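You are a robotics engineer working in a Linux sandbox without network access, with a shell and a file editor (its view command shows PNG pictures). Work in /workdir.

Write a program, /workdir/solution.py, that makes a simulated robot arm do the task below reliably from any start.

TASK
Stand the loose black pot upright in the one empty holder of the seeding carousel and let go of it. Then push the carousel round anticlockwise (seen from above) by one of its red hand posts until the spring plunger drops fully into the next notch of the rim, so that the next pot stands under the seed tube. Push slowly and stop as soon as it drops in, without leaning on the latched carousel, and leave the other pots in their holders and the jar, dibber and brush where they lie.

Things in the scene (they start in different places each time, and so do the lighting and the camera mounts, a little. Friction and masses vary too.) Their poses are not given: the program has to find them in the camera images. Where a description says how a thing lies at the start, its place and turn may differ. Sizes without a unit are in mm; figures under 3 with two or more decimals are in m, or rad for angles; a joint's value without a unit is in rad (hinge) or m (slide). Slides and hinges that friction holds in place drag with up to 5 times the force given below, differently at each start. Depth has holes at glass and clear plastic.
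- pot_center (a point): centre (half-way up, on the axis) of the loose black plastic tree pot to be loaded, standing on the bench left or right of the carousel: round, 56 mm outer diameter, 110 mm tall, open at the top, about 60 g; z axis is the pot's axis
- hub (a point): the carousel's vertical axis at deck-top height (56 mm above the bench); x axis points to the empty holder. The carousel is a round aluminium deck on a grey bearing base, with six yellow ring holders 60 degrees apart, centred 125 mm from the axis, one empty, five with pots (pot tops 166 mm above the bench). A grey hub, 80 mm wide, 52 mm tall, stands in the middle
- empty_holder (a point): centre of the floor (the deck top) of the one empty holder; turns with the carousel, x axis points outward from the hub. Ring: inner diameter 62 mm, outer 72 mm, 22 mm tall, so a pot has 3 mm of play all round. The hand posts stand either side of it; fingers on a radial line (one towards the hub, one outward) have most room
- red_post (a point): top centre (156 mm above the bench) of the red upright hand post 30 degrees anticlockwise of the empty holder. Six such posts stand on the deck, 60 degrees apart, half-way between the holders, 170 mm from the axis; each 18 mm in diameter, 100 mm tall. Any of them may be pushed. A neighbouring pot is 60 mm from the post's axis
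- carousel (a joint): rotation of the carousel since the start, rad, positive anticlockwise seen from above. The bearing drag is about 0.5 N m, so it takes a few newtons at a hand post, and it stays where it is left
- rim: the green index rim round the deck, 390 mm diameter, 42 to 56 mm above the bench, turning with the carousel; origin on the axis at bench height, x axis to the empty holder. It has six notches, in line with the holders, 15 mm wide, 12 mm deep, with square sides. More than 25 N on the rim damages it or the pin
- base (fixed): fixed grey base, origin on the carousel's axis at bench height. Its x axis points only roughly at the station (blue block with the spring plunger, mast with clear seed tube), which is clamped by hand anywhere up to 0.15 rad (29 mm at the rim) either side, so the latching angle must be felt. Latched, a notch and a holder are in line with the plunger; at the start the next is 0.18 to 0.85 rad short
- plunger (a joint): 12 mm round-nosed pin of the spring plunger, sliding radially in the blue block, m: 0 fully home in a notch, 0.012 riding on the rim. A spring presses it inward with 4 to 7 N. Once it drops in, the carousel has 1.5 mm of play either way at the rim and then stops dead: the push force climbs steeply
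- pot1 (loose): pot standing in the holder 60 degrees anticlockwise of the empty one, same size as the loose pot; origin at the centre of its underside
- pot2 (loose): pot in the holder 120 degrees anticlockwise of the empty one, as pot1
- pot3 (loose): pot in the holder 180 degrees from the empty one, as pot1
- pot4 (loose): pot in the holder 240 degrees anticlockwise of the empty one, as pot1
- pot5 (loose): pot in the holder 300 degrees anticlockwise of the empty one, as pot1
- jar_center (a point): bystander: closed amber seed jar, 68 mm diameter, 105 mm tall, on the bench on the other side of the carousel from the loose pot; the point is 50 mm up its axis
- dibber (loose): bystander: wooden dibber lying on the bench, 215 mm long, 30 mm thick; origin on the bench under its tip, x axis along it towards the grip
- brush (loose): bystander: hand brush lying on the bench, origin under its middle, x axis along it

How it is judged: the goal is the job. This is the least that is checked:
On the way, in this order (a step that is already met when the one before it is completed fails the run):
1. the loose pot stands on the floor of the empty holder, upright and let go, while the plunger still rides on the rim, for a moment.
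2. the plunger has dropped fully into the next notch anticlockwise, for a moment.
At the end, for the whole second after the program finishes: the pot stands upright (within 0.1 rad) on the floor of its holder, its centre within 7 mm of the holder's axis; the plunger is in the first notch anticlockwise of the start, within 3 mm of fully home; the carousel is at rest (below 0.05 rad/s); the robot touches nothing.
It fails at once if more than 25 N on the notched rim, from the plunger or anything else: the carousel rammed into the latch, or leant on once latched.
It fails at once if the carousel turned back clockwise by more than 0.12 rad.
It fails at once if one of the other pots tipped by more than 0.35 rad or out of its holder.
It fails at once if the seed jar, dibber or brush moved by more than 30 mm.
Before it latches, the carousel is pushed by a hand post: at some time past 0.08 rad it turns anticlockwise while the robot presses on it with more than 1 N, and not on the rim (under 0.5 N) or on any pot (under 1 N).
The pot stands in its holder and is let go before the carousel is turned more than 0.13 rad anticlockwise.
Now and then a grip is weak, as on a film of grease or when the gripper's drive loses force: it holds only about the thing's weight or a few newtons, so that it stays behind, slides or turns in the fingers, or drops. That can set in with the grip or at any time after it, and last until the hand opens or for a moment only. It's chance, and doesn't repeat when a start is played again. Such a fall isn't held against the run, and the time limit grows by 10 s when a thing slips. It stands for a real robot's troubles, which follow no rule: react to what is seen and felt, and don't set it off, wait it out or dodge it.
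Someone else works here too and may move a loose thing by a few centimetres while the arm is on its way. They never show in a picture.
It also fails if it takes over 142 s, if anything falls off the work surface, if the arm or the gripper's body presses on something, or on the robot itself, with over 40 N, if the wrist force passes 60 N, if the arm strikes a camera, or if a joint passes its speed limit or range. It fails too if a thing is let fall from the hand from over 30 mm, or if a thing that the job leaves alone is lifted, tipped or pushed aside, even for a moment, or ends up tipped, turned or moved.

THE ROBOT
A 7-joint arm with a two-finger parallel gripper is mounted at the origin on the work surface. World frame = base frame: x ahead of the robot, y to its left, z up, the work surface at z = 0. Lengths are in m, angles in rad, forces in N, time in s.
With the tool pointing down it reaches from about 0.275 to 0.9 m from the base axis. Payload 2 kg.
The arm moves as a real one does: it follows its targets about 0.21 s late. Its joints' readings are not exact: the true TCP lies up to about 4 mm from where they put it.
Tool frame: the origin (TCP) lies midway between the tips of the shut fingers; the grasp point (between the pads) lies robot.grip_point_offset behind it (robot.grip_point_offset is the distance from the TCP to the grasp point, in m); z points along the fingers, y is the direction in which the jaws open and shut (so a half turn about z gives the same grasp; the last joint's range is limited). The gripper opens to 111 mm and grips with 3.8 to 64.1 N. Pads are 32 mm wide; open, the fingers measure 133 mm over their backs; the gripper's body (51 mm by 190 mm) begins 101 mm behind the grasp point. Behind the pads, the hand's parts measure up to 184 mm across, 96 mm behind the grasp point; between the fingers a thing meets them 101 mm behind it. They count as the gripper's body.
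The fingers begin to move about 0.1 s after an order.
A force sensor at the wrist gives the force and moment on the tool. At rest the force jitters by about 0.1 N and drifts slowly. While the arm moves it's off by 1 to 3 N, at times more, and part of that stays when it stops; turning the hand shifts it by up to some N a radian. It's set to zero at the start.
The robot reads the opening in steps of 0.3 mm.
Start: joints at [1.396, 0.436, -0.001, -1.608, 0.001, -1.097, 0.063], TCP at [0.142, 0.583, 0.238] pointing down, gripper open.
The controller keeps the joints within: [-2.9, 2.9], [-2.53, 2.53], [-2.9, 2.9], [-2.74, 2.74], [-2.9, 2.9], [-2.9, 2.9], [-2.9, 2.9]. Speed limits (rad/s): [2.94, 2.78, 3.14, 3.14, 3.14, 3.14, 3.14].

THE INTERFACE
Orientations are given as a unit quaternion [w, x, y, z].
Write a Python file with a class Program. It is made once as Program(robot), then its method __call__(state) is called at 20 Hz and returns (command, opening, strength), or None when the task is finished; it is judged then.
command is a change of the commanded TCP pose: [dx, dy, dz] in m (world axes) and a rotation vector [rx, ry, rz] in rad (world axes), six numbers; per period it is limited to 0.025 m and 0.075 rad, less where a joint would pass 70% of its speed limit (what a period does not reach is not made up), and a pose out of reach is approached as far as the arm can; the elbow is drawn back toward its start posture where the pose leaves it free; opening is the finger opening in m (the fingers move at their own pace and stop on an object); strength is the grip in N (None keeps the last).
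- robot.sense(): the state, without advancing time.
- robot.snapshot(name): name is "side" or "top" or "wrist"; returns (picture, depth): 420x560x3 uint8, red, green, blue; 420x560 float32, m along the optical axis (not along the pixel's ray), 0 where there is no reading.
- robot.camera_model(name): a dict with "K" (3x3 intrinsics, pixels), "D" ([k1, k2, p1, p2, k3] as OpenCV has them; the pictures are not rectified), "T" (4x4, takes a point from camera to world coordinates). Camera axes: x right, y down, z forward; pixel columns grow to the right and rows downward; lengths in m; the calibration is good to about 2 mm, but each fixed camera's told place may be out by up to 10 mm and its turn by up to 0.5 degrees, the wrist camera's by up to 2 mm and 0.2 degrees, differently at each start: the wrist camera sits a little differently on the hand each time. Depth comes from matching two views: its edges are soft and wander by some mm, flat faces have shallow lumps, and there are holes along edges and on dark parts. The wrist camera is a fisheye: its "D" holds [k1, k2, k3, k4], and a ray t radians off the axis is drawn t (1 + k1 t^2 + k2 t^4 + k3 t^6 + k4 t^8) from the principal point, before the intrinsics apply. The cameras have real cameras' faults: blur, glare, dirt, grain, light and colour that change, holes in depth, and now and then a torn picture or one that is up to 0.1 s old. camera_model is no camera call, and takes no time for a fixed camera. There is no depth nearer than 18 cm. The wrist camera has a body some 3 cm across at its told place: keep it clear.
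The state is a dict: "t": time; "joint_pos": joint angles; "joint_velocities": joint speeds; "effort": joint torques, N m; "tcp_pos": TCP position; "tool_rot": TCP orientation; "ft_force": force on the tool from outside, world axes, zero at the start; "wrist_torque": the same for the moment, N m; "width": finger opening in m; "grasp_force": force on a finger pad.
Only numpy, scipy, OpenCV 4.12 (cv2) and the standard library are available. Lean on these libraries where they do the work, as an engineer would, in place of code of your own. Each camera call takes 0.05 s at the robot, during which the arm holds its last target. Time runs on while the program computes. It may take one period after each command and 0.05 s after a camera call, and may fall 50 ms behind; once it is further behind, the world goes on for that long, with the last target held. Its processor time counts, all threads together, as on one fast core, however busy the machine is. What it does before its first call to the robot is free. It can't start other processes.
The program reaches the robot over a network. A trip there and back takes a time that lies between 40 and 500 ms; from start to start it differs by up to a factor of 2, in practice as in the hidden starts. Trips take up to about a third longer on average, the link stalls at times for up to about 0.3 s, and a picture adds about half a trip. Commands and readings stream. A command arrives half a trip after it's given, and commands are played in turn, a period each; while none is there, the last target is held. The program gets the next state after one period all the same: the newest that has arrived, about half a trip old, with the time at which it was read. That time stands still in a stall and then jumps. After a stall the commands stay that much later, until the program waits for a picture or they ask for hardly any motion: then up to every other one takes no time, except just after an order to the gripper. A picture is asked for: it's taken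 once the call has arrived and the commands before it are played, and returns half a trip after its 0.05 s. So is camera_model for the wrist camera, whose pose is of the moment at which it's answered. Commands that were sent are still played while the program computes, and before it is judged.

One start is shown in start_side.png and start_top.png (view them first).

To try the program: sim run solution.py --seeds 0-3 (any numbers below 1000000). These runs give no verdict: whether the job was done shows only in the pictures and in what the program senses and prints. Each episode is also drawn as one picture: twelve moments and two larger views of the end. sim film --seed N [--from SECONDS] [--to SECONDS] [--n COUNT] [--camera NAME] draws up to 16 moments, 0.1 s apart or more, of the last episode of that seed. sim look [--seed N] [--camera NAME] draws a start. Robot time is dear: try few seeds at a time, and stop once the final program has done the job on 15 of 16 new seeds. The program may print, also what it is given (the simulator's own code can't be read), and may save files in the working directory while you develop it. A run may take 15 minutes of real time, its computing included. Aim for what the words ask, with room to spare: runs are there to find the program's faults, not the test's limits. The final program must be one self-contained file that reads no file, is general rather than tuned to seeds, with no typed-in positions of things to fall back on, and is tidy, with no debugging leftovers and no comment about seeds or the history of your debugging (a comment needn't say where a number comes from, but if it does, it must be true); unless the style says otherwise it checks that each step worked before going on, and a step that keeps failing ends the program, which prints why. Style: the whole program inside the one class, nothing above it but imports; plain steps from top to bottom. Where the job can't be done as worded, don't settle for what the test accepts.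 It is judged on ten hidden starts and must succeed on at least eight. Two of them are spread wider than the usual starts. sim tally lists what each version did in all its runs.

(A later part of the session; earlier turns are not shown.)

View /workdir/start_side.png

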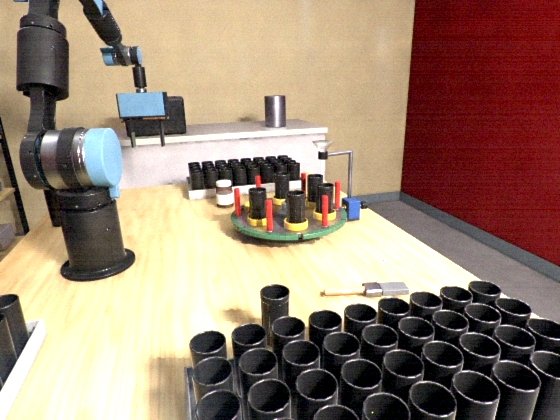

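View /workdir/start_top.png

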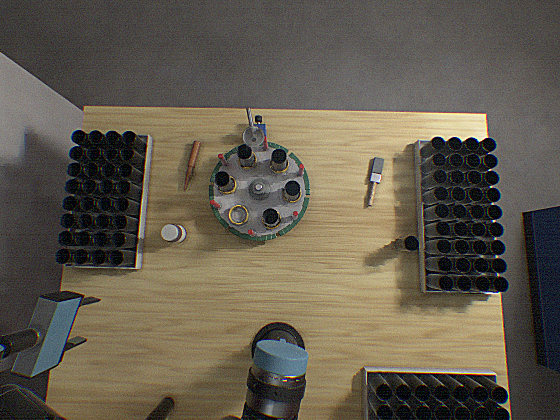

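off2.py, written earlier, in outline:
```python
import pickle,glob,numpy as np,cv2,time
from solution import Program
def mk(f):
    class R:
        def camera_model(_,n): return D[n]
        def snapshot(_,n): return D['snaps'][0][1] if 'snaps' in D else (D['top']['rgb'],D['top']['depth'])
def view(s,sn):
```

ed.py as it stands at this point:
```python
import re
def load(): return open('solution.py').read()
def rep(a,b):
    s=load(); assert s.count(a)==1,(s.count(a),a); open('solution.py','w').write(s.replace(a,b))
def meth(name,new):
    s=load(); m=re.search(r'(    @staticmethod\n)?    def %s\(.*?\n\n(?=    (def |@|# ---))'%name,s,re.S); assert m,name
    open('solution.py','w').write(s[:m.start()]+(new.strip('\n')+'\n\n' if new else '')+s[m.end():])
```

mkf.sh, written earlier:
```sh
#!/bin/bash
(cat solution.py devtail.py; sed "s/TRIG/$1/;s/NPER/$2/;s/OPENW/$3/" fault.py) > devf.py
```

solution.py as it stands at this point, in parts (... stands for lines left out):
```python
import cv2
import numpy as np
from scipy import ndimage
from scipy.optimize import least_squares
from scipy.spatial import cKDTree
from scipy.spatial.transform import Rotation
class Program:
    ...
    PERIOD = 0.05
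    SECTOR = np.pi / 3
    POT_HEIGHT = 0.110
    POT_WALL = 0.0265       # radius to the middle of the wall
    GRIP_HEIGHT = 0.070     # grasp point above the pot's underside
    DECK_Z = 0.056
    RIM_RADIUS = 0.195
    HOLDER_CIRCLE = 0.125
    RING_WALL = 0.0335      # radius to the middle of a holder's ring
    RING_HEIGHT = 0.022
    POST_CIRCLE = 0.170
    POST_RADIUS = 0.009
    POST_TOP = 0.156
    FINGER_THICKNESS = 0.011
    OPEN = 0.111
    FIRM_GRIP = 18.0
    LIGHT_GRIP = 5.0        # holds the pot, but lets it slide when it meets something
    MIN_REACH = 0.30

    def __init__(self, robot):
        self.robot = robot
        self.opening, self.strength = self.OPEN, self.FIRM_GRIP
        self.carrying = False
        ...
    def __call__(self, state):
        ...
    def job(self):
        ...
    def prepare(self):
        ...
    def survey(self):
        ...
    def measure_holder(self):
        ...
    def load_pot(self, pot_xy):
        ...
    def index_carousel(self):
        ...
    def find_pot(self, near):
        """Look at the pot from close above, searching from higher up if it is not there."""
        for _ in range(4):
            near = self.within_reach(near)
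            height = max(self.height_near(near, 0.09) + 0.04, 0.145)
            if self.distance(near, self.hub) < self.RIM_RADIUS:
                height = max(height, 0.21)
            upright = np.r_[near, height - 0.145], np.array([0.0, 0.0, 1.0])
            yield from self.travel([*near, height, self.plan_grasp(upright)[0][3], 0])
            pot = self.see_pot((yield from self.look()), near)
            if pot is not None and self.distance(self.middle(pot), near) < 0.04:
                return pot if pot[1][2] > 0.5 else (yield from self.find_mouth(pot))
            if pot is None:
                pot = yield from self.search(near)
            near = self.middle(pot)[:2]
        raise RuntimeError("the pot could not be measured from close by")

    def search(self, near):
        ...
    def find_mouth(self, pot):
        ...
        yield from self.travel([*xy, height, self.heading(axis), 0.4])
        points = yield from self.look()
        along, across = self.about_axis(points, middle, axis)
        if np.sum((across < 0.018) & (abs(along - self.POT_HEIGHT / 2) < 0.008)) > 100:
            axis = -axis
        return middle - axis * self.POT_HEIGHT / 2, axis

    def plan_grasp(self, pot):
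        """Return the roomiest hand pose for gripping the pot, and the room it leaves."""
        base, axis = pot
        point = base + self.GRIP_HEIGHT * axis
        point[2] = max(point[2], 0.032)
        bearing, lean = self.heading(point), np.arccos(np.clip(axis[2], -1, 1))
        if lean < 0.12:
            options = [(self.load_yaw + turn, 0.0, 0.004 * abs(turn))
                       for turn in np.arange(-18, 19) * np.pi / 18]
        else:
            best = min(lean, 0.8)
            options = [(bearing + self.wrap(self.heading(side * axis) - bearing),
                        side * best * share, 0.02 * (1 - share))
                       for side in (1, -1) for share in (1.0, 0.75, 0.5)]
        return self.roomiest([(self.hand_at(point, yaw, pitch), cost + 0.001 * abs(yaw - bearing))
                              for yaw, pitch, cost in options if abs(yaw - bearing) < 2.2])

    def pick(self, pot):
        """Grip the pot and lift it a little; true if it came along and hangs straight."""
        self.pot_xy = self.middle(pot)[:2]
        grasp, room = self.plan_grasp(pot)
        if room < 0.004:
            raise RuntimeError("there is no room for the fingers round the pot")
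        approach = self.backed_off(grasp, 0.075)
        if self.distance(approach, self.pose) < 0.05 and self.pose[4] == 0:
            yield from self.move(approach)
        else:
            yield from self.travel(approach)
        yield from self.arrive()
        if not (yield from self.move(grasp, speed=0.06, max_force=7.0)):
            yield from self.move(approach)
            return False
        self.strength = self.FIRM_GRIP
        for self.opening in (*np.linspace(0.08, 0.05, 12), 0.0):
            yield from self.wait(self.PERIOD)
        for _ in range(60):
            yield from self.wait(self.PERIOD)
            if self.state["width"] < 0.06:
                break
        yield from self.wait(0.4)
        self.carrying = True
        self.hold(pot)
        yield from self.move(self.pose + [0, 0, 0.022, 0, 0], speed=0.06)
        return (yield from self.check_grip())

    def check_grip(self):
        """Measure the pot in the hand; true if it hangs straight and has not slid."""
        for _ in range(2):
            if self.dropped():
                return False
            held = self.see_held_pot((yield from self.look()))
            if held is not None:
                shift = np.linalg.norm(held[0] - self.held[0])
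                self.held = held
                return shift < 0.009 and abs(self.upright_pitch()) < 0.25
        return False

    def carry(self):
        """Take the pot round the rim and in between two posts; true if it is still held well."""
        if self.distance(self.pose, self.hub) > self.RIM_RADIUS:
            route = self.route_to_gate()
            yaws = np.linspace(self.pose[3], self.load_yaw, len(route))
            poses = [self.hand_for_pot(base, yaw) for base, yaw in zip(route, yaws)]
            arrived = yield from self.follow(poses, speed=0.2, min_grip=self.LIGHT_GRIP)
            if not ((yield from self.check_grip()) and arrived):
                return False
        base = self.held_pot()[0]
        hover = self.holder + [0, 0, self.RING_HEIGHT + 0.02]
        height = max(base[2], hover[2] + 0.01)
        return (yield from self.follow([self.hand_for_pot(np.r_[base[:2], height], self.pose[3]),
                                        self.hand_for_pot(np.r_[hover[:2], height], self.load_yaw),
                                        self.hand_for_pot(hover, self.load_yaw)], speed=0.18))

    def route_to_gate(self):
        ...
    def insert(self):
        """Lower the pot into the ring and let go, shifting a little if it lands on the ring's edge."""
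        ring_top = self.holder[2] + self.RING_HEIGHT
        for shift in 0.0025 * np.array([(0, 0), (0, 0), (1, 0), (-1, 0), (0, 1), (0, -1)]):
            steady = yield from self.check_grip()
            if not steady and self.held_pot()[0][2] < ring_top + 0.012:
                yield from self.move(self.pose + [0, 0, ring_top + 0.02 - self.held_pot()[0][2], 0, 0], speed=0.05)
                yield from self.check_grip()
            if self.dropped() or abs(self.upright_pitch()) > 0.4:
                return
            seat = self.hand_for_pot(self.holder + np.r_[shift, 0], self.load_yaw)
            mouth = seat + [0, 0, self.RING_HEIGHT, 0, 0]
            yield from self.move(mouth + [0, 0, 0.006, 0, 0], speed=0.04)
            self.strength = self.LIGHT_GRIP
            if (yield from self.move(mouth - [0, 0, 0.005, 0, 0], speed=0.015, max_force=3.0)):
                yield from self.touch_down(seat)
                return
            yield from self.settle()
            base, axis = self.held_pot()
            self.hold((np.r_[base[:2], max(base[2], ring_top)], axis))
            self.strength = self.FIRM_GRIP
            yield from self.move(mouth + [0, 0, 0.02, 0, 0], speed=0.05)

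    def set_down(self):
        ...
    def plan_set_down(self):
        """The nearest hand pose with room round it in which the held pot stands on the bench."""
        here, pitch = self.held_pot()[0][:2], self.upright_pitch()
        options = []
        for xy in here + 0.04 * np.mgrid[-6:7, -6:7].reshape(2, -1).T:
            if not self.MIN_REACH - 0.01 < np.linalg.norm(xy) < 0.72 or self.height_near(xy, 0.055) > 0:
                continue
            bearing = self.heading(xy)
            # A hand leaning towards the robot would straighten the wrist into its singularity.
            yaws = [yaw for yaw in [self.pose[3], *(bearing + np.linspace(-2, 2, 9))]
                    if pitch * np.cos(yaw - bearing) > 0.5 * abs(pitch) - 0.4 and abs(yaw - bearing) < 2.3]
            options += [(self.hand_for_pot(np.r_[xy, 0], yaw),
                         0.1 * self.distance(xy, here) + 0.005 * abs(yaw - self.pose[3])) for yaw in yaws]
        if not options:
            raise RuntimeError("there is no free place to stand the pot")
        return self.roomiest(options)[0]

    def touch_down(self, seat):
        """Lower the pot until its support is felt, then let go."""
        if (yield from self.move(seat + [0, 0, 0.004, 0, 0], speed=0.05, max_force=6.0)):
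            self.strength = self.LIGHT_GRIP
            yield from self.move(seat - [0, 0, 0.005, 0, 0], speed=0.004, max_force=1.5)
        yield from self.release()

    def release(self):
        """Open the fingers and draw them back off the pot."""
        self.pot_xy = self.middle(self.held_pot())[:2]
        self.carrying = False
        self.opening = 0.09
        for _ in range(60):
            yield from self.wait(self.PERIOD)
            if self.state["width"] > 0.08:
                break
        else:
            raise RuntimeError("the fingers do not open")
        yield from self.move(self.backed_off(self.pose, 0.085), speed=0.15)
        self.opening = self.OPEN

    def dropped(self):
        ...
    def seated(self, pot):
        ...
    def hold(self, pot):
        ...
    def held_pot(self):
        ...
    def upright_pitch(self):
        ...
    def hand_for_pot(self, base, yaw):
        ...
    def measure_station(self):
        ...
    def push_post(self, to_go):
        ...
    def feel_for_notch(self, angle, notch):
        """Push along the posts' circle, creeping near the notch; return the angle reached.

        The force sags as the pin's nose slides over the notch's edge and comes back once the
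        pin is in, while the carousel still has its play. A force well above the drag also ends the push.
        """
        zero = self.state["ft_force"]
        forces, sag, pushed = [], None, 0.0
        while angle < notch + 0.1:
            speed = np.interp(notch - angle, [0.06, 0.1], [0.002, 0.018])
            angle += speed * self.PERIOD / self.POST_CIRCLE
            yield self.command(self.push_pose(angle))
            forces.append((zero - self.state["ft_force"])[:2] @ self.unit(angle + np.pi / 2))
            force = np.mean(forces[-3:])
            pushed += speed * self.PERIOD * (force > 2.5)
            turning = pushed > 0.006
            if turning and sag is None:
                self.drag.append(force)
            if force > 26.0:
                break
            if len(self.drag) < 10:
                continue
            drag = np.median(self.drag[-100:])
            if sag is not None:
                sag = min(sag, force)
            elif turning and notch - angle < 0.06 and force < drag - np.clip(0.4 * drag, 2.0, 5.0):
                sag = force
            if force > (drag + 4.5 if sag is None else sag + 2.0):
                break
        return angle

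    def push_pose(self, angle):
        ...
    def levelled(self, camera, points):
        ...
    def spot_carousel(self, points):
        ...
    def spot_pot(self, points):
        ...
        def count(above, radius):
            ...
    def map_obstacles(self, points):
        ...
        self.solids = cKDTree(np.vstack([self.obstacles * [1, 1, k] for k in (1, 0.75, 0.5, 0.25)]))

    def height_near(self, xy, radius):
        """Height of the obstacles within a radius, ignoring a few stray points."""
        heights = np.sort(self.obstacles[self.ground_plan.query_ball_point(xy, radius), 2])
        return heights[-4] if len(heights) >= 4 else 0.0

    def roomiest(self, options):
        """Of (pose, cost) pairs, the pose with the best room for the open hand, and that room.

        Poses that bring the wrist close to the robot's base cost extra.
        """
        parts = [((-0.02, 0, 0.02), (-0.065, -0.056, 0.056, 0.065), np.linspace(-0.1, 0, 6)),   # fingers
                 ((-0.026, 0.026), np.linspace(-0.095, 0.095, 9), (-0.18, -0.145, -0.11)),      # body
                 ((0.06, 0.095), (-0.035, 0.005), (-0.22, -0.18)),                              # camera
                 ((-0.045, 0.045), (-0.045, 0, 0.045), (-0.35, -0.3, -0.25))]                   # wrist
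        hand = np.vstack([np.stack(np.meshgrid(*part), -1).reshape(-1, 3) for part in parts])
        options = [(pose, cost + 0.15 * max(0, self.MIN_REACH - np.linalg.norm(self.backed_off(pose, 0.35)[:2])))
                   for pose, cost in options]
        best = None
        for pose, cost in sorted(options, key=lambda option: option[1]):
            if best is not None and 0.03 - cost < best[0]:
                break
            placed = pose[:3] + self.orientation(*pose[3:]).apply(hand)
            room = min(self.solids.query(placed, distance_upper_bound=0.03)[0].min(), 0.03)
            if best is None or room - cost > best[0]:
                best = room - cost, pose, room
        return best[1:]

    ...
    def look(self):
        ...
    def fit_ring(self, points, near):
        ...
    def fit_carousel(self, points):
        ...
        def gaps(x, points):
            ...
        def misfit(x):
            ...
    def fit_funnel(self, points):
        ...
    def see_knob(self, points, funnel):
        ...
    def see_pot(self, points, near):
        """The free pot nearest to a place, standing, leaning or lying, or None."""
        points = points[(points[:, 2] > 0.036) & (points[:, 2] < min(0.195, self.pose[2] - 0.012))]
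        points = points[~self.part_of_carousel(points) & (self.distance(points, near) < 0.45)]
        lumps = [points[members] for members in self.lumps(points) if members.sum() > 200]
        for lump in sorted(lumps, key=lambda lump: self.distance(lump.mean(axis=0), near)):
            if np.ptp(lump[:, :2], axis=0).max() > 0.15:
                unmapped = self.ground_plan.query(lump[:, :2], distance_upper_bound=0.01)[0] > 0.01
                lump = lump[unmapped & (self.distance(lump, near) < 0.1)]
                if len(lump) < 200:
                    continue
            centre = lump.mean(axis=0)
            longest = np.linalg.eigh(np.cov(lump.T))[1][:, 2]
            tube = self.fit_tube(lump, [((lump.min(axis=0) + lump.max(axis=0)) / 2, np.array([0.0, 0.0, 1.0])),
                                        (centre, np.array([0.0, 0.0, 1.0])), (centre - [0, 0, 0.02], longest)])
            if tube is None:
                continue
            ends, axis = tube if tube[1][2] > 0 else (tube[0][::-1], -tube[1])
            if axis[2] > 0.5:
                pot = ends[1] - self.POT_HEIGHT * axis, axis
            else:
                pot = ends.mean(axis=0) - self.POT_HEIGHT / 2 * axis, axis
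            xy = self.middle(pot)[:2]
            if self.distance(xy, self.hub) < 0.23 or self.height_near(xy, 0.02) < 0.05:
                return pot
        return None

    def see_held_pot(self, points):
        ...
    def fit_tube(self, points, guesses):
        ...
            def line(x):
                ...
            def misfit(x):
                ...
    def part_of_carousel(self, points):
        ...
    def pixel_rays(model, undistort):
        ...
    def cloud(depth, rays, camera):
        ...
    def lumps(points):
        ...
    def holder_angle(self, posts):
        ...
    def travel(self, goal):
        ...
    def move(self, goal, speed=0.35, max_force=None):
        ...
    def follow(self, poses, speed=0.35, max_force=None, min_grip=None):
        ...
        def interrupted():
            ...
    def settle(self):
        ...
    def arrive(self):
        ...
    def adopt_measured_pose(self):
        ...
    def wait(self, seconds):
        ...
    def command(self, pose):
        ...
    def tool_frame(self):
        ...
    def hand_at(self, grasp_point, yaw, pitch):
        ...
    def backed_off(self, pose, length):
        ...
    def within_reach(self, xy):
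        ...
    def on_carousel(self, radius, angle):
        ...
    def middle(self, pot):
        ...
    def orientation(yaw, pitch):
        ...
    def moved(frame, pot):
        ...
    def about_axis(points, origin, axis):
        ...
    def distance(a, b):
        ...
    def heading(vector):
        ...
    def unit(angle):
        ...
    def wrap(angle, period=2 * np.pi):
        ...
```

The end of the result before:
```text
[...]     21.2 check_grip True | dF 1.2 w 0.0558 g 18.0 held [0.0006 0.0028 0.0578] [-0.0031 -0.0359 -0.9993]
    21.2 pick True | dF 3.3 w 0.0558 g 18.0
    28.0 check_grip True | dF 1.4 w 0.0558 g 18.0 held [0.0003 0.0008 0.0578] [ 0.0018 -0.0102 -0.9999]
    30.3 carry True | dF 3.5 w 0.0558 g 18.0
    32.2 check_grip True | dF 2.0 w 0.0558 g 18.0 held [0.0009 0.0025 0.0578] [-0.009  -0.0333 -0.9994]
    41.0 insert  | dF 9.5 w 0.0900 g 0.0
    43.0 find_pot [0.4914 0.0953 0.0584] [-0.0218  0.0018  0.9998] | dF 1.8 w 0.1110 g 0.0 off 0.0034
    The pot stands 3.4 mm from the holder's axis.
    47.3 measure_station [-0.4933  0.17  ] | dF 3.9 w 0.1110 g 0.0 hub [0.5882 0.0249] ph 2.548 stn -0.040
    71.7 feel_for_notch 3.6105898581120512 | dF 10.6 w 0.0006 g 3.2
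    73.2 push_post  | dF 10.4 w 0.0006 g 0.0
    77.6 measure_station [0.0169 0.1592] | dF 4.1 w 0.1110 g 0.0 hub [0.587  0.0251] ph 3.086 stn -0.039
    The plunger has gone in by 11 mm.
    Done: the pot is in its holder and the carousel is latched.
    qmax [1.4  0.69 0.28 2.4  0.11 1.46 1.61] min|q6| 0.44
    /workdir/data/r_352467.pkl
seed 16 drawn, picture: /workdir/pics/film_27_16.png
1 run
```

```bash
cd /workdir; cat > v6.py <<'E'
import sys
from off2 import *
s,D=mk(sys.argv[1]);S=[x for x in D['snaps'] if x[0]=='wrist' and float(sys.argv[2])<x[2]['t']<float(sys.argv[3])]
I=[]
for sn in S:
    I.append(cv2.resize(pic(s,sn),None,fx=.8,fy=.8));p=view(s,sn);print(sn[2]['t'],s.pose,s.see_pot(p,s.pose[:2]))
while len(I)%4: I.append(I[0]*0)
cv2.imwrite('m.png',np.vstack([np.hstack(I[i:i+4]) for i in range(0,len(I),4)]))
E
python3 v6.py data/r_354104.pkl 27 70; python3 - <<'E'
import pickle,numpy as np
np.set_printoptions(precision=1,suppress=True,linewidth=200)
for f,a,b in(('354104',26.5,28),('349271',22.3,26)):
    L=np.array(pickle.load(open(f'data/r_{f}.pkl','rb'))['log']);L=L[(L[:,0]>a)&(L[:,0]<b)][::2]
    print(np.c_[L[:,0],L[:,1:4]*1e3,L[:,6:9]*1e3,L[:,9:12],L[:,12]*1e3,L[:,13]])
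E
sim film --seed 15 --from 26.8 --to 28.3 --n 16 --camera wrist
```

View /workdir/m.png

```text
28.875 [0.5376 0.0829 0.1598 0.7245 0.    ] (array([0.4548, 0.198 , 0.0244]), array([-0.0016,  0.5399,  0.8417]))
32.7 [0.5254 0.0775 0.21   0.7245 0.    ] None
35.6083 [0.5254 0.0775 0.36   0.1465 0.    ] None
38.6417 [0.5254 0.0775 0.36   1.6465 0.    ] None
43.625 [ 0.5254  0.0775  0.36   -1.3535  0.    ] (array([0.4733, 0.2098, 0.0301]), array([0.2174, 0.9753, 0.0404]))
47.35 [0.4852 0.2634 0.1514 0.0263 0.    ] None
50.0833 [0.4852 0.2634 0.36   0.4973 0.    ] None
53.1083 [0.4852 0.2634 0.36   1.9973 0.    ] None
58.1 [ 0.4852  0.2634  0.36   -1.0027  0.    ] None
[[ 26.5 492.5 132.9 169.8 444.  187.3 150.    0.3  -0.4  -0.4  55.8  17.9]
 [ 26.6 502.3 122.1 169.8 446.1 186.4 161.5  -0.9   0.7   0.4  55.8  17.9]
 [ 26.7 511.4 112.  169.8 453.4 179.4 168.2  -0.5   0.4  -0.1  55.8  17.9]
 [ 26.8 519.6 102.8 169.8 462.7 167.6 169.6   0.7  -0.1  -0.3  55.8  17.9]
 [ 26.9 526.9  94.8 169.8 472.  155.6 169.3   0.    0.8  -0.1  55.8  17.9]
 [ 27.  533.   88.  169.8 481.4 144.5 168.9   0.1   1.8  -0.9  55.8  17.9]
 [ 27.1 537.6  82.9 169.3 493.2 131.3 169.2  -1.   -0.1   1.5  59.4   0. ]
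 [ 27.2 537.6  82.9 164.  502.1 121.4 169.5  -1.1   1.2   2.3  60.    0.8]
 [ 27.3 537.6  82.9 160.8 510.7 113.9 171.3  -8.3   6.7  35.5  60.   17.2]
 [ 27.4 537.6  82.9 159.8 520.1 106.3 173.8 -12.1  12.5  52.8  60.3  25.6]
 [ 27.5 537.6  82.9 159.8 529.7  98.1 175.5  -0.7   2.1  32.5  42.3  16.4]
 [ 27.6 537.6  82.9 159.8 534.3  88.3 171.8  -0.2  -1.2  -1.2  14.4   0. ]
 [ 27.7 537.6  82.9 159.8 534.9  83.6 166.7  -1.2  -0.6   0.1   1.8   0. ]
 [ 27.8 537.6  82.9 159.8 536.7  83.1 163.4  -0.1  -0.2   0.5   0.6   0. ]
 [ 27.9 537.6  82.9 159.8 537.6  83.6 161.6   0.1  -0.2   0.5   0.6   0. ]]
[[ 22.3 480.7 174.3 165.6 432.6 244.7 165.1  -0.6   0.9  -1.4  55.8  18. ]
 [ 22.4 486.  166.6 165.6 441.5 231.4 165.5   0.5   0.   -1.8  55.8  18. ]
 [ 22.5 490.1 160.5 165.5 449.9 219.  165.7   0.6   0.2  -1.7  55.8  18. ]
 [ 22.6 490.1 160.5 160.  457.4 207.9 165.7  -0.4  -0.9  -0.9  55.8  18. ]
 [ 22.7 490.1 160.5 156.7 465.9 195.4 165.7  -1.1  -1.   -1.1  57.3   0. ]
 [ 22.8 490.1 160.5 155.6 473.  185.1 165.7   0.8  -1.1   0.1  59.7   0. ]
 [ 22.9 490.1 160.5 155.6 479.2 176.3 165.6   0.2   0.5   1.7  60.    0. ]
 [ 23.  490.1 160.5 155.6 484.  169.4 165.5  -1.1   0.4  -0.   60.    0.5]
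 [ 23.1 490.1 160.5 155.6 487.6 163.7 164.1  -0.9   1.3   8.   59.1  18.4]
 [ 23.2 490.1 160.5 155.6 489.5 162.5 162.7  -4.    0.2  27.3  59.4  20.3]
 [ 23.3 490.1 160.5 155.6 491.6 161.3 161.4  -3.9  -2.   30.5  60.   20.4]
 [ 23.4 490.1 160.5 155.6 492.7 160.4 160.3  -3.3  -3.5  33.9  60.6  20.9]
 [ 23.5 490.1 160.5 155.6 493.3 160.  159.8  -2.7  -4.1  33.2  60.9  20.7]
 [ 23.6 490.1 160.5 155.6 493.7 159.6 159.4  -2.1  -5.3  34.   60.9  20.6]
 [ 23.7 490.1 160.5 155.6 493.9 159.3 159.1  -1.4  -5.6  33.5  61.2  20.5]
 [ 23.8 490.1 160.5 155.6 494.  159.2 159.   -1.9  -5.8  34.8  61.2  20.7]
 [ 23.9 490.1 160.5 155.6 494.  159.2 159.   -1.8  -5.8  34.6  61.2  20.7]
 [ 24.  490.1 160.5 155.6 494.  159.2 159.   -1.8  -6.   34.5  61.2  20.7]
 [ 24.1 490.1 160.5 155.6 494.  159.2 159.   -1.6  -5.9  34.5  61.2  20.7]
 [ 24.8 494.2 158.9 158.8 494.  159.2 159.   -1.9  -5.9  34.4  61.2  20.7]
 [ 24.9 494.8 157.9 158.3 494.  159.2 159.   -1.8  -6.1  34.5  61.2  20.7]
 [ 25.1 495.8 156.4 157.6 494.  159.2 159.   -1.9  -6.   34.4  61.2  20.7]
 [ 25.1 497.1 154.4 156.6 494.  159.2 159.   -1.8  -6.   34.6  61.2  20.7]
 [ 25.2 498.6 152.1 155.5 494.  159.2 159.   -2.   -6.   35.1  61.2  20.7]
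 [ 25.4 500.2 149.6 154.3 494.1 158.9 158.8  -1.7  -5.8  32.9  61.2  20.6]
 [ 25.4 501.8 147.1 153.  494.2 158.7 158.7  -2.6  -4.7  34.9  61.2  21.1]
 [ 25.6 503.2 144.8 151.9 494.6 158.2 158.5  -2.6  -4.   31.2  61.5  20.8]
 [ 25.6 504.5 142.8 150.9 495.1 157.5 158.   -3.   -2.4  32.3  61.8  21.4]
 [ 25.7 505.5 141.3 150.2 496.  156.3 157.2  -3.9  -0.5  31.7  62.1  21.8]
 [ 25.9 506.1 140.3 149.7 497.2 154.8 155.9  -3.5   1.   28.9  63.   22.1]
 [ 25.9 506.3 140.  149.5 498.3 153.3 154.7  -4.5   3.2  30.3  63.6  23. ]]
picture: /workdir/pics/part_2_15.png
```

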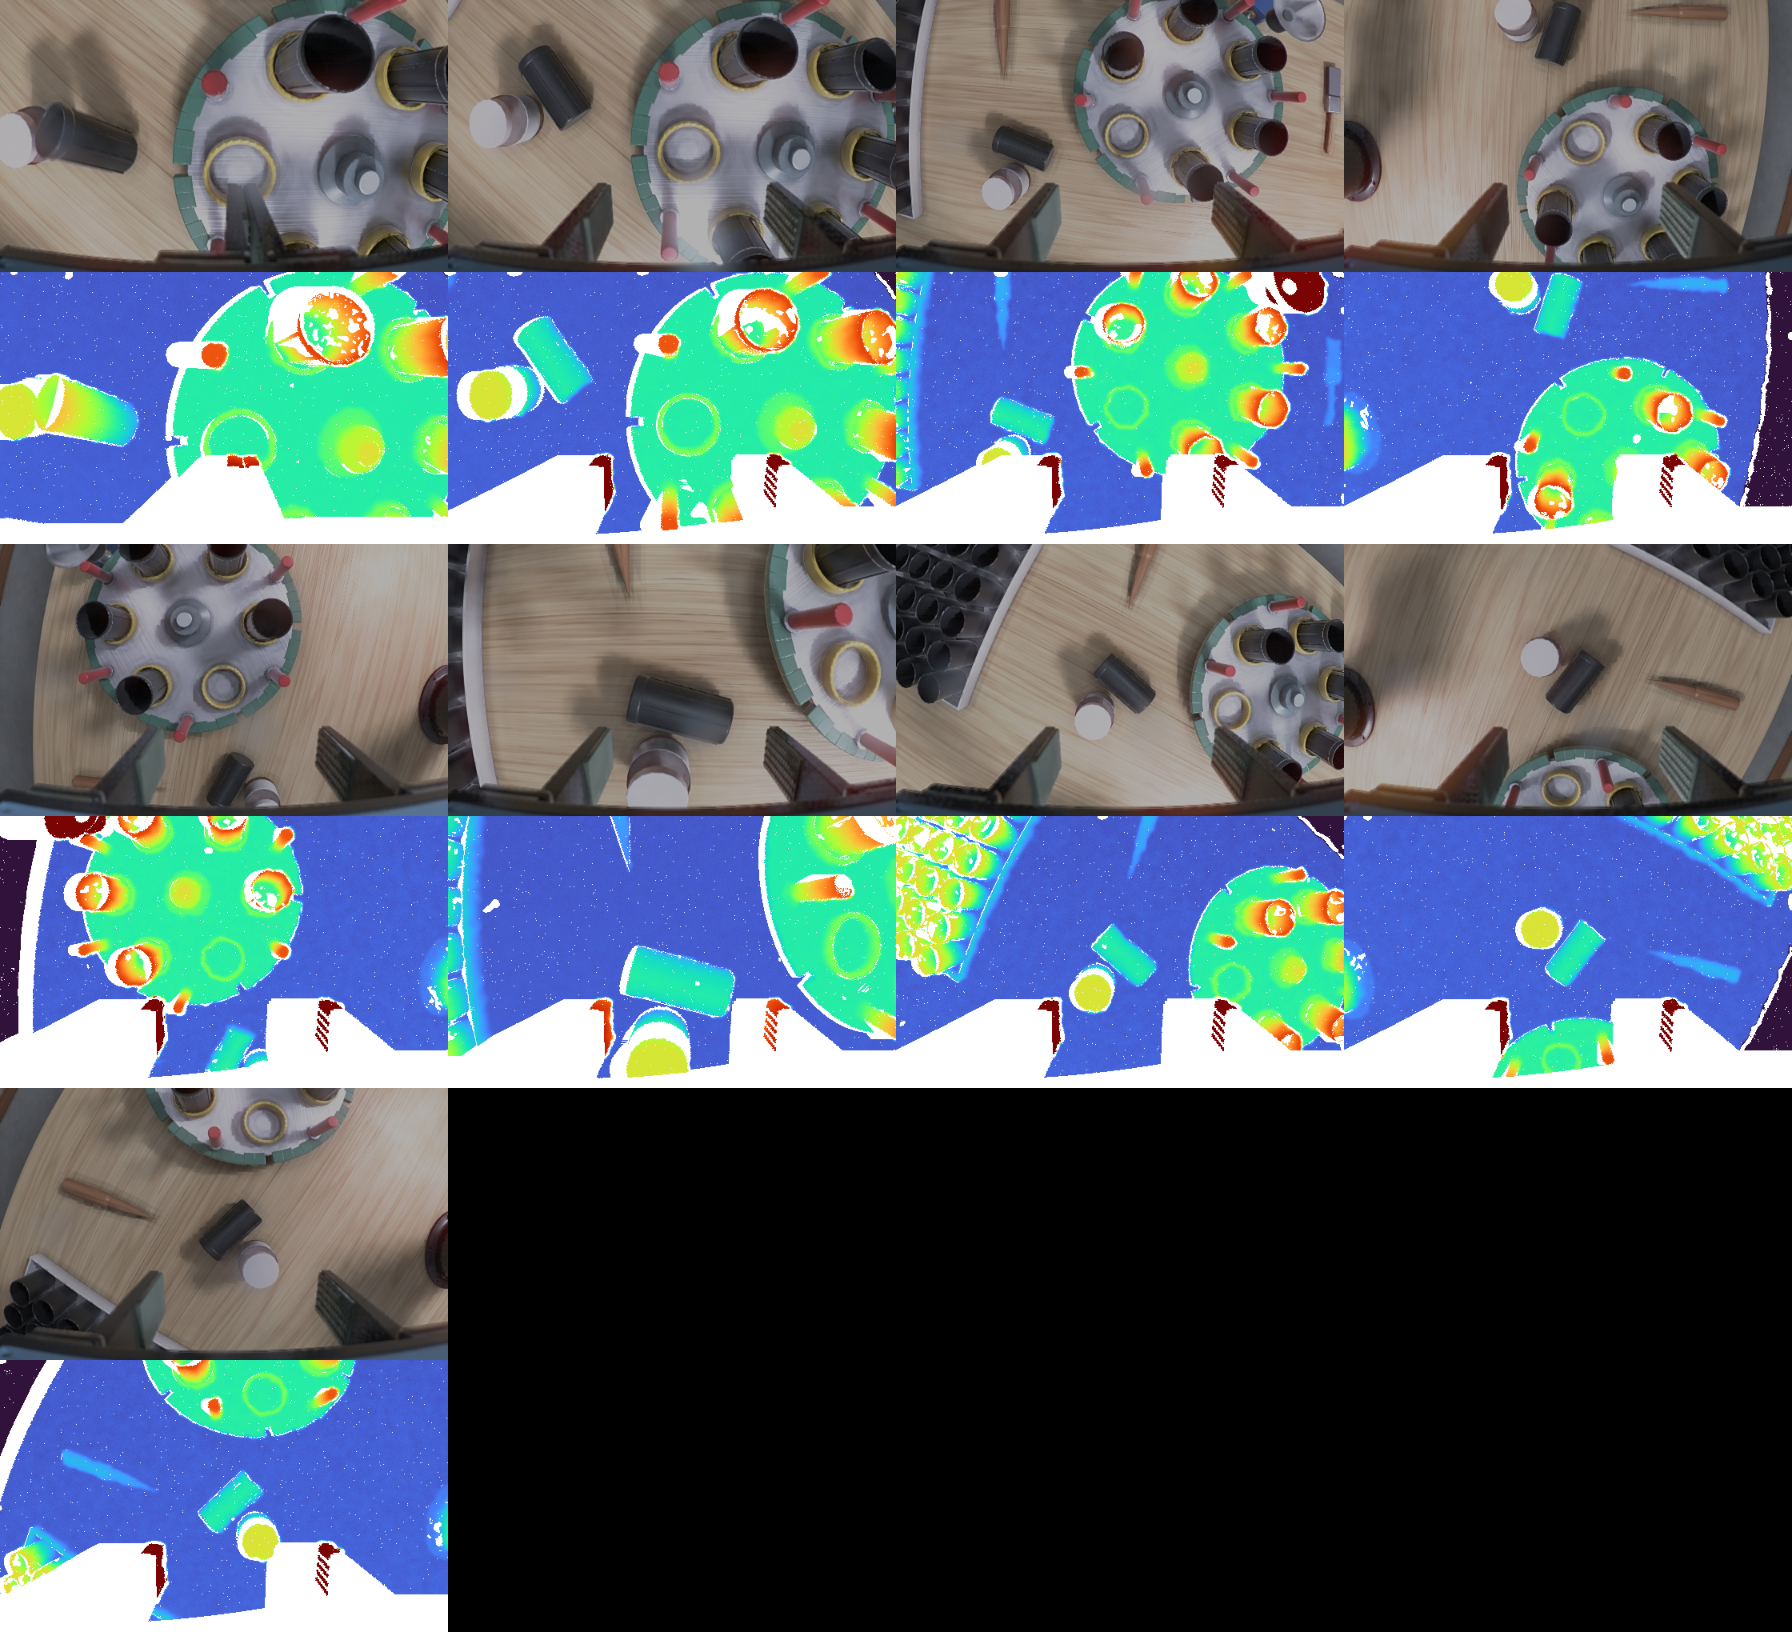

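```bash
cd /workdir; python3 - <<'E'
from ed import *
rep("FIRM_GRIP = 18.0","FIRM_GRIP = 14.0")
rep("    OPEN = 0.111\n","    OPEN = 0.111\n    NARROW = 0.076          # opening that just passes the pot\n")
rep('''        hover = self.holder + [0, 0, self.RING_HEIGHT + 0.02]
        height = max(base[2], hover[2] + 0.01)
''','''        hover = self.holder + [0, 0, self.RING_HEIGHT + 0.05]
        height = max(base[2], hover[2])
''')
rep('''            steady = yield from self.check_grip()
            if not steady and self.held_pot()[0][2] < ring_top + 0.012:
                yield from self.move(self.pose + [0, 0, ring_top + 0.02 - self.held_pot()[0][2], 0, 0], speed=0.05)
                yield from self.check_grip()
            if self.dropped() or abs(self.upright_pitch()) > 0.4:
                return
''','''            # A pot that has shifted in the fingers may go in if it then stays put.
            if not ((yield from self.check_grip()) or (yield from self.check_grip())):
                return
''')
rep("yield from self.move(mouth + [0, 0, 0.006, 0, 0], speed=0.04)\n            self.strength = self.LIGHT_GRIP","self.strength = self.LIGHT_GRIP\n            yield from self.move(mouth + [0, 0, 0.006, 0, 0], speed=0.07)")
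rep('''return shift < 0.009 and abs(self.upright_pitch()) < 0.25''','''return shift < 0.009 and abs(self.upright_pitch()) < 0.25 and abs(held[1][1]) < 0.15''')
meth('plan_grasp','''
    def plan_grasp(self, pot):
        """Return the roomiest hand pose for gripping the pot, the opening for it and the room left."""
        base, axis = pot
        bearing, lean = self.heading(base), np.arccos(np.clip(axis[2], -1, 1))
        if lean < 0.12:
            grips = [(0.0, self.load_yaw + turn, 0.0, 0.004 * abs(turn))
                     for turn in np.arange(-18, 19) * np.pi / 18]
        else:
            grips = [(slide, bearing + self.wrap(self.heading(side * axis) - bearing),
                      side * share * min(lean, 0.8), 0.02 * (1 - share) + 0.2 * abs(slide))
                     for side in (1, -1) for share in (1.0, 0.75, 0.5) for slide in (0.0, 0.018, -0.015)]
        options = []
        for slide, yaw, pitch, cost in grips:
            point = base + (self.GRIP_HEIGHT + slide) * axis
            point[2] = max(point[2], 0.032)
            if abs(yaw - bearing) < 2.2:
                options.append((self.hand_at(point, yaw, pitch), cost + 0.001 * abs(yaw - bearing)))
        for opening in (self.OPEN, self.NARROW):
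            pose, room = self.roomiest(options, opening)
            if room > 0.012:
                break
        return pose, opening, room
''')
rep("grasp, room = self.plan_grasp(pot)","grasp, opening, room = self.plan_grasp(pot)")
rep('''        approach = self.backed_off(grasp, 0.075)
''','''        self.opening = opening
        approach = self.backed_off(grasp, 0.075)
''')
rep('''            yield from self.move(approach)
            return False''','''            yield from self.move(approach)
            self.opening = self.OPEN
            return False''')
rep('''        for self.opening in (*np.linspace(0.08, 0.05, 12), 0.0):
            yield from self.wait(self.PERIOD)
        for _ in range(60):
            yield from self.wait(self.PERIOD)
            if self.state["width"] < 0.06:
                break
        yield from self.wait(0.4)
''','''        for tick in range(60):
            self.opening = max(self.NARROW - 0.0025 * tick, 0.0)
            yield from self.wait(self.PERIOD)
            if self.state["width"] < 0.06:
                break
        self.opening = 0.0
        yield from self.wait(0.4)
''')
rep("self.roomiest(options)[0]","self.roomiest(options, self.OPEN)[0]")
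rep("def roomiest(self, options):","def roomiest(self, options, opening):")
rep('''        parts = [((-0.02, 0, 0.02), (-0.065, -0.056, 0.056, 0.065), np.linspace(-0.1, 0, 6)),   # fingers''','''        jaws = np.outer([-1, 1], [opening / 2, opening / 2 + self.FINGER_THICKNESS]).ravel()
        parts = [((-0.02, 0, 0.02), jaws, np.linspace(-0.1, 0, 6)),                             # fingers''')
rep('''        self.opening = 0.09
''','''        self.opening = self.NARROW
''')
rep('''self.state["width"] > 0.08:''','''self.state["width"] > self.NARROW - 0.005:''')
rep('''        lumps = [points[members]''','''        mapped = self.solids.query(points, distance_upper_bound=0.015)[0] < 0.015
        points = points[~mapped | (self.distance(points, self.hub) < 0.22)]
        lumps = [points[members]''')
rep('''            if np.ptp(lump[:, :2], axis=0).max() > 0.15:
                unmapped = self.ground_plan.query(lump[:, :2], distance_upper_bound=0.01)[0] > 0.01
                lump = lump[unmapped & (self.distance(lump, near) < 0.1)]
                if len(lump) < 200:
                    continue
''','''            if np.ptp(lump[:, :2], axis=0).max() > 0.18:
                continue
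''')
rep("[0.06, 0.1], [0.002, 0.018]","[0.075, 0.115], [0.002, 0.018]"); rep("notch - angle < 0.06","notch - angle < 0.075")
E
python3 v6.py data/r_354104.pkl 27 70
./mkf.sh "dh<.065" 8 .06; sim run devf.py --seeds 15
./mkf.sh "dh<.05" 2 .058; sim run devf.py --seeds 11
./mkf.sh "dh<.03" 8 .06; sim run devf.py --seeds 17
(cat solution.py devtail.py; cat <<'E'
Dev=Program
class Program(Dev):
    n=0
    def insert(s):
        s.holder=s.holder+[.007,0,0]; yield from super().insert(); s.holder=s.holder-[.007,0,0]
    def feel_for_notch(s,a,n):
        s.n+=1
        return (yield from super().feel_for_notch(a,n-.15 if s.n==1 else n))
E
) > devg.py; sim run devg.py --seeds 16
```

```text
28.875 [0.5376 0.0829 0.1598 0.7245 0.    ] (array([0.4541, 0.1941, 0.0175]), array([0.0107, 0.5343, 0.8453]))
32.7 [0.5254 0.0775 0.21   0.7245 0.    ] (array([0.4691, 0.2144, 0.0312]), array([0.2191, 0.9757, 0.0086]))
35.6083 [0.5254 0.0775 0.36   0.1465 0.    ] (array([0.469 , 0.215 , 0.0314]), array([0.23  , 0.9731, 0.0104]))
38.6417 [0.5254 0.0775 0.36   1.6465 0.    ] (array([0.4918, 0.3181, 0.0305]), array([-0.2171, -0.9761,  0.0069]))
43.625 [ 0.5254  0.0775  0.36   -1.3535  0.    ] (array([0.4732, 0.2088, 0.0301]), array([0.2162, 0.9757, 0.0366]))
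47.35 [0.4852 0.2634 0.1514 0.0263 0.    ] (array([0.4705, 0.2162, 0.0303]), array([0.2358, 0.9717, 0.014 ]))
50.0833 [0.4852 0.2634 0.36   0.4973 0.    ] (array([0.4691, 0.2158, 0.0311]), array([0.2301, 0.973 , 0.0156]))
53.1083 [0.4852 0.2634 0.36   1.9973 0.    ] (array([0.4714, 0.2119, 0.0315]), array([0.2049, 0.9787, 0.0099]))
58.1 [ 0.4852  0.2634  0.36   -1.0027  0.    ] (array([0.4719, 0.2155, 0.0309]), array([0.2356, 0.9717, 0.0145]))
seed 15: stopped at 62.93 s: the arm or the gripper's body pressed on something with over 40 N (62.93 s, 0.66 s of it while the program computed)
  peaks (forces smoothed over 0.04 s; joint_speed as a share of its limit): {'wrist_N': 41.18, 'joint_speed': 0.56}
  printed:
    0.0 survey [ 0.515  -0.4005]  hub [ 0.634 -0.01 ] ph 2.295 stn -0.496
    7.0 measure_holder  | dF 4.4 w 0.1110 g 0.0 hub [ 0.6202 -0.0124] ph 2.295 stn -0.496 holder [0.5383 0.0814 0.0592]
    11.2 find_pot [ 0.504  -0.3916  0.0031] [-0.0073 -0.0093  0.9999] | dF 2.9 w 0.1110 g 0.0 off 0.4748
    18.6 check_grip True | dF 1.2 w 0.0558 g 13.9 held [-0.0003  0.0012  0.0586] [ 0.0028 -0.0333 -0.9994]
    18.6 pick True | dF 2.7 w 0.0558 g 13.9
    25.1 check_grip True | dF 1.1 w 0.0558 g 13.9 held [-0.0003  0.0018  0.0586] [ 0.0021 -0.0446 -0.999 ]
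    FAULT at 26.6417 [0.4955 0.1298 0.1898 0.7245 0.    ]
    27.5 carry True | dF 2.6 w 0.0600 g 0.0
    28.8 check_grip False | dF 1.9 w 0.0006 g 0.0 held [-0.0246 -0.0034  0.0995] [ 0.1166  0.0031 -0.9932]
    28.8 check_grip False  held [-0.0246 -0.0034  0.0995] [ 0.1166  0.0031 -0.9932]
    28.8 insert  | dF 1.9 w 0.0006 g 0.0
    30.7 set_down  | dF 2.0 w 0.0759 g 0.0
    39.8 find_pot [0.4868 0.1397 0.03  ] [-0.6367  0.7709  0.0185] | dF 2.8 w 0.1110 g 0.0 off 0.1328
    The pot is not in its holder yet: taking it again.
    49.8 check_grip False | dF 1.4 w 0.0558 g 14.0 held [ 0.0499 -0.0018  0.0119] [-0.9183  0.0012 -0.3958]
    49.8 pick False | dF 2.2 w 0.0558 g 14.0
    61.7 set_down  | dF 7.0 w 0.0759 g 0.0
seed 15 drawn, picture: /workdir/pics/film_28_15.png
1 run
seed 11: ran (115.57 s, 0.77 s of it while the program computed)
  peaks (forces smoothed over 0.04 s; joint_speed as a share of its limit): {'wrist_N': 24.49, 'joint_speed': 0.42}
  printed:
    0.0 survey [0.4839 0.3037]  hub [0.558 0.062] ph 2.164 stn -0.557
    6.7 measure_holder  | dF 3.1 w 0.1110 g 0.0 hub [0.559  0.0534] ph 2.157 stn -0.557 holder [0.4905 0.159  0.0554]
    10.1 find_pot [ 0.4846  0.2975 -0.0003] [ 0.0076 -0.0149  0.9999] | dF 2.4 w 0.1110 g 0.0 off 0.1378
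    17.4 check_grip True | dF 1.7 w 0.0558 g 14.0 held [-0.0001  0.0031  0.0581] [-0.0089 -0.0287 -0.9995]
    17.4 pick True | dF 1.9 w 0.0558 g 14.0
    20.4 check_grip True | dF 1.9 w 0.0558 g 14.0 held [0.0003 0.0031 0.0581] [-0.0149 -0.0275 -0.9995]
    FAULT at 22.1333 [0.4651 0.1962 0.1856 0.5934 0.    ]
    22.8 carry False | dF 12.0 w 0.0486 g 4.8
    24.7 set_down  | dF 29.5 w 0.0759 g 0.0
    32.8 find_pot [0.472  0.1827 0.1007] [ 0.5675 -0.8197  0.0777] | dF 3.3 w 0.1110 g 0.0 off 0.0248
    The pot is not in its holder yet: taking it again.
    45.0 check_grip False | dF 1.8 w 0.0558 g 13.9 held [0.0628 0.0016 0.0196] [-0.8978 -0.0092 -0.4403]
    45.0 pick False | dF 2.9 w 0.0558 g 13.9
    56.8 set_down  | dF 8.8 w 0.0759 g 0.0
    63.1 find_pot [ 0.3897  0.2636 -0.0001] [0.0035 0.0135 0.9999] | dF 2.6 w 0.1110 g 0.0 off 0.1457
    The pot is not in its holder yet: taking it again.
    70.5 check_grip True | dF 1.0 w 0.0558 g 14.0 held [0.0007 0.0032 0.0589] [-0.0093 -0.0272 -0.9996]
    70.5 pick True | dF 1.9 w 0.0558 g 14.0
    72.7 check_grip True | dF 1.2 w 0.0558 g 14.0 held [0.0005 0.0033 0.0589] [-0.0073 -0.0287 -0.9996]
    75.1 carry True | dF 1.9 w 0.0558 g 14.0
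    76.7 check_grip True | dF 1.9 w 0.0558 g 14.0 held [0.0003 0.0022 0.059 ] [-0.0046 -0.0139 -0.9999]
    85.1 insert  | dF 8.5 w 0.0759 g 0.0
    86.8 find_pot [0.4896 0.1605 0.056 ] [-0.003  -0.0018  1.    ] | dF 2.7 w 0.1110 g 0.0 off 0.0018
    The pot stands 1.8 mm from the holder's axis.
    91.1 measure_station [0.4041 0.1711] | dF 3.5 w 0.1110 g 0.0 hub [0.5566 0.0578] ph 2.156 stn -0.582
    108.6 feel_for_notch 3.0930428969468906 | dF 12.8 w 0.0006 g 1.6
    110.1 push_post  | dF 12.6 w 0.0006 g 0.0
    114.0 measure_station [0.0078 0.1598] | dF 3.4 w 0.1110 g 0.0 hub [0.5563 0.0572] ph 2.558 stn -0.576
    The plunger has gone in by 11 mm.
    Done: the pot is in its holder and the carousel is latched.
    qmax [1.4  1.09 0.37 2.19 0.49 1.84 2.26] min|q6| 0.56
    /workdir/data/r_349271.pkl
seed 11 drawn, picture: /workdir/pics/film_29_11.png
1 run
seed 17: ran (127.14 s, 0.51 s of it while the program computed)
  peaks (forces smoothed over 0.04 s; joint_speed as a share of its limit): {'wrist_N': 13.67, 'joint_speed': 0.7}
  printed:
    0.0 survey [0.4315 0.3686]  hub [ 0.574 -0.142] ph 2.527 stn -0.071
    8.6 measure_holder  | dF 4.5 w 0.1110 g 0.0 hub [ 0.5752 -0.1465] ph 2.531 stn -0.071 holder [ 0.4724 -0.0729  0.0568]
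    13.0 find_pot [0.436  0.3569 0.001 ] [-0.0007 -0.002   1.    ] | dF 2.6 w 0.1110 g 0.0 off 0.4312
    21.2 check_grip True | dF 1.4 w 0.0558 g 14.0 held [0.0012 0.0011 0.0582] [-0.0066 -0.0141 -0.9999]
    21.2 pick True | dF 2.5 w 0.0558 g 14.0
    26.3 check_grip True | dF 3.2 w 0.0558 g 14.0 held [0.0014 0.0015 0.0582] [-0.0061 -0.0164 -0.9998]
    FAULT at 28.125 [ 0.4493 -0.0587  0.187   0.9565  0.    ]
    28.7 carry True | dF 3.1 w 0.0558 g 14.0
    30.4 check_grip False | dF 8.9 w 0.0066 g 12.4 held [-0.0015 -0.0187  0.0854] [ 0.0136  0.4351 -0.9003]
    30.4 check_grip False  held [-0.0015 -0.0187  0.0854] [ 0.0136  0.4351 -0.9003]
    30.4 insert  | dF 8.9 w 0.0066 g 12.4
    32.5 set_down  | dF 7.4 w 0.0759 g 0.0
    39.7 find_pot [ 0.4518 -0.0604  0.0911] [ 0.7932 -0.5356  0.2898] | dF 3.6 w 0.1110 g 0.0 off 0.0286
    The pot is not in its holder yet: taking it again.
    48.9 check_grip False | dF 1.3 w 0.0558 g 14.0 held [-0.042   0.0008  0.0244] [ 0.7786 -0.009  -0.6274]
    48.9 pick False | dF 2.6 w 0.0558 g 14.0
    61.9 set_down  | dF 9.1 w 0.0759 g 0.0
    70.0 find_pot [0.3721 0.0603 0.0009] [-0.0076 -0.0107  0.9999] | dF 2.9 w 0.1110 g 0.0 off 0.1666
    The pot is not in its holder yet: taking it again.
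    78.2 check_grip True | dF 1.3 w 0.0558 g 14.0 held [0.0012 0.0009 0.0581] [-0.012  -0.0083 -0.9999]
    78.2 pick True | dF 1.7 w 0.0558 g 14.0
    80.7 check_grip True | dF 2.4 w 0.0558 g 14.0 held [0.0009 0.0016 0.0581] [-0.0067 -0.0184 -0.9998]
    83.1 carry True | dF 3.1 w 0.0558 g 14.0
    85.2 check_grip True | dF 1.8 w 0.0558 g 14.0 held [0.0012 0.0006 0.0581] [-0.0126 -0.0044 -0.9999]
    94.2 insert  | dF 9.1 w 0.0759 g 0.0
    96.4 find_pot [ 0.4711 -0.0724  0.0568] [ 0.0026 -0.0113  0.9999] | dF 1.5 w 0.1110 g 0.0 off 0.0011
    The pot stands 1.1 mm from the holder's axis.
    100.7 measure_station [0.5153 0.171 ] | dF 3.6 w 0.1110 g 0.0 hub [ 0.5744 -0.1453] ph 2.523 stn -0.104
    119.5 feel_for_notch 3.5747576451531433 | dF 14.2 w 0.0006 g 2.7
    121.1 push_post  | dF 14.2 w 0.0006 g 0.0
    125.5 measure_station [0.0004 0.1609] | dF 3.3 w 0.1110 g 0.0 hub [ 0.5742 -0.1457] ph 3.043 stn -0.098
    The plunger has gone in by 10 mm.
    Done: the pot is in its holder and the carousel is latched.
    qmax [1.4  0.89 0.4  2.47 0.88 1.74 2.81] min|q6| 0.43
    /workdir/data/r_380202.pkl
seed 17 drawn, picture: /workdir/pics/film_30_17.png
1 run
seed 16: ran (117.79 s, 0.65 s of it while the program computed)
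  peaks (forces smoothed over 0.04 s; joint_speed as a share of its limit): {'wrist_N': 12.3, 'joint_speed': 0.25}; upsets: ['pot was moved 20 mm at 10.2 s']
  printed:
    0.0 survey [ 0.5019 -0.3676]  hub [0.586 0.026] ph 2.549 stn -0.019
    8.1 measure_holder  | dF 3.5 w 0.1110 g 0.0 hub [0.5899 0.0231] ph 2.543 stn -0.019 holder [0.4868 0.0947 0.0573]
    12.7 find_pot [ 0.5208 -0.3665  0.0015] [-0.0154 -0.0189  0.9997] | dF 3.1 w 0.1110 g 0.0 off 0.4634
    21.3 check_grip True | dF 0.8 w 0.0558 g 14.0 held [0.0009 0.0015 0.0578] [-0.0117 -0.0229 -0.9997]
    21.3 pick True | dF 3.2 w 0.0558 g 14.0
    28.1 check_grip True | dF 1.9 w 0.0558 g 14.0 held [0.0001 0.0006 0.0578] [-0.0027 -0.0097 -0.9999]
    30.5 carry True | dF 2.7 w 0.0558 g 14.0
    32.3 check_grip True | dF 2.1 w 0.0558 g 14.0 held [0.001  0.0013 0.0578] [-0.0132 -0.0157 -0.9998]
    38.2 check_grip True | dF 1.2 w 0.0558 g 14.0 held [0.     0.002  0.0535] [-0.0166 -0.0253 -0.9995]
    43.8 check_grip True | dF 1.2 w 0.0558 g 14.0 held [-0.0006  0.0018  0.0492] [-0.0173 -0.0227 -0.9996]
    49.4 check_grip True | dF 1.7 w 0.0558 g 14.0 held [-0.001   0.0016  0.0449] [-0.0084 -0.0218 -0.9997]
    57.7 insert  | dF 12.4 w 0.0759 g 0.0
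    60.0 find_pot [0.4914 0.0959 0.0577] [-0.0154 -0.0114  0.9998] | dF 2.2 w 0.1110 g 0.0 off 0.0038
    The pot stands 3.8 mm from the holder's axis.
    64.5 measure_station [-0.4898  0.1706] | dF 2.9 w 0.1110 g 0.0 hub [0.5886 0.0247] ph 2.547 stn -0.038
    89.7 feel_for_notch 3.577919092325592 | dF 10.8 w 0.0003 g 4.3
    91.3 push_post  | dF 11.0 w 0.0006 g 0.0
    95.7 measure_station [0.0622 0.1708] | dF 3.5 w 0.1110 g 0.0 hub [0.5878 0.0251] ph 3.039 stn -0.040
    The plunger is not home yet: pushing again.
    110.1 feel_for_notch 3.6296382832770187 | dF 11.5 w 0.0006 g 1.0
    111.7 push_post  | dF 11.2 w 0.0006 g 0.0
    116.1 measure_station [0.0051 0.159 ] | dF 3.4 w 0.1110 g 0.0 hub [0.5876 0.024 ] ph 3.105 stn -0.032
    The plunger has gone in by 12 mm.
    Done: the pot is in its holder and the carousel is latched.
    qmax [1.4  0.69 0.28 2.4  0.11 1.46 1.61] min|q6| 0.44
    /workdir/data/r_352467.pkl
seed 16 drawn, picture: /workdir/pics/film_31_16.png
1 run
```

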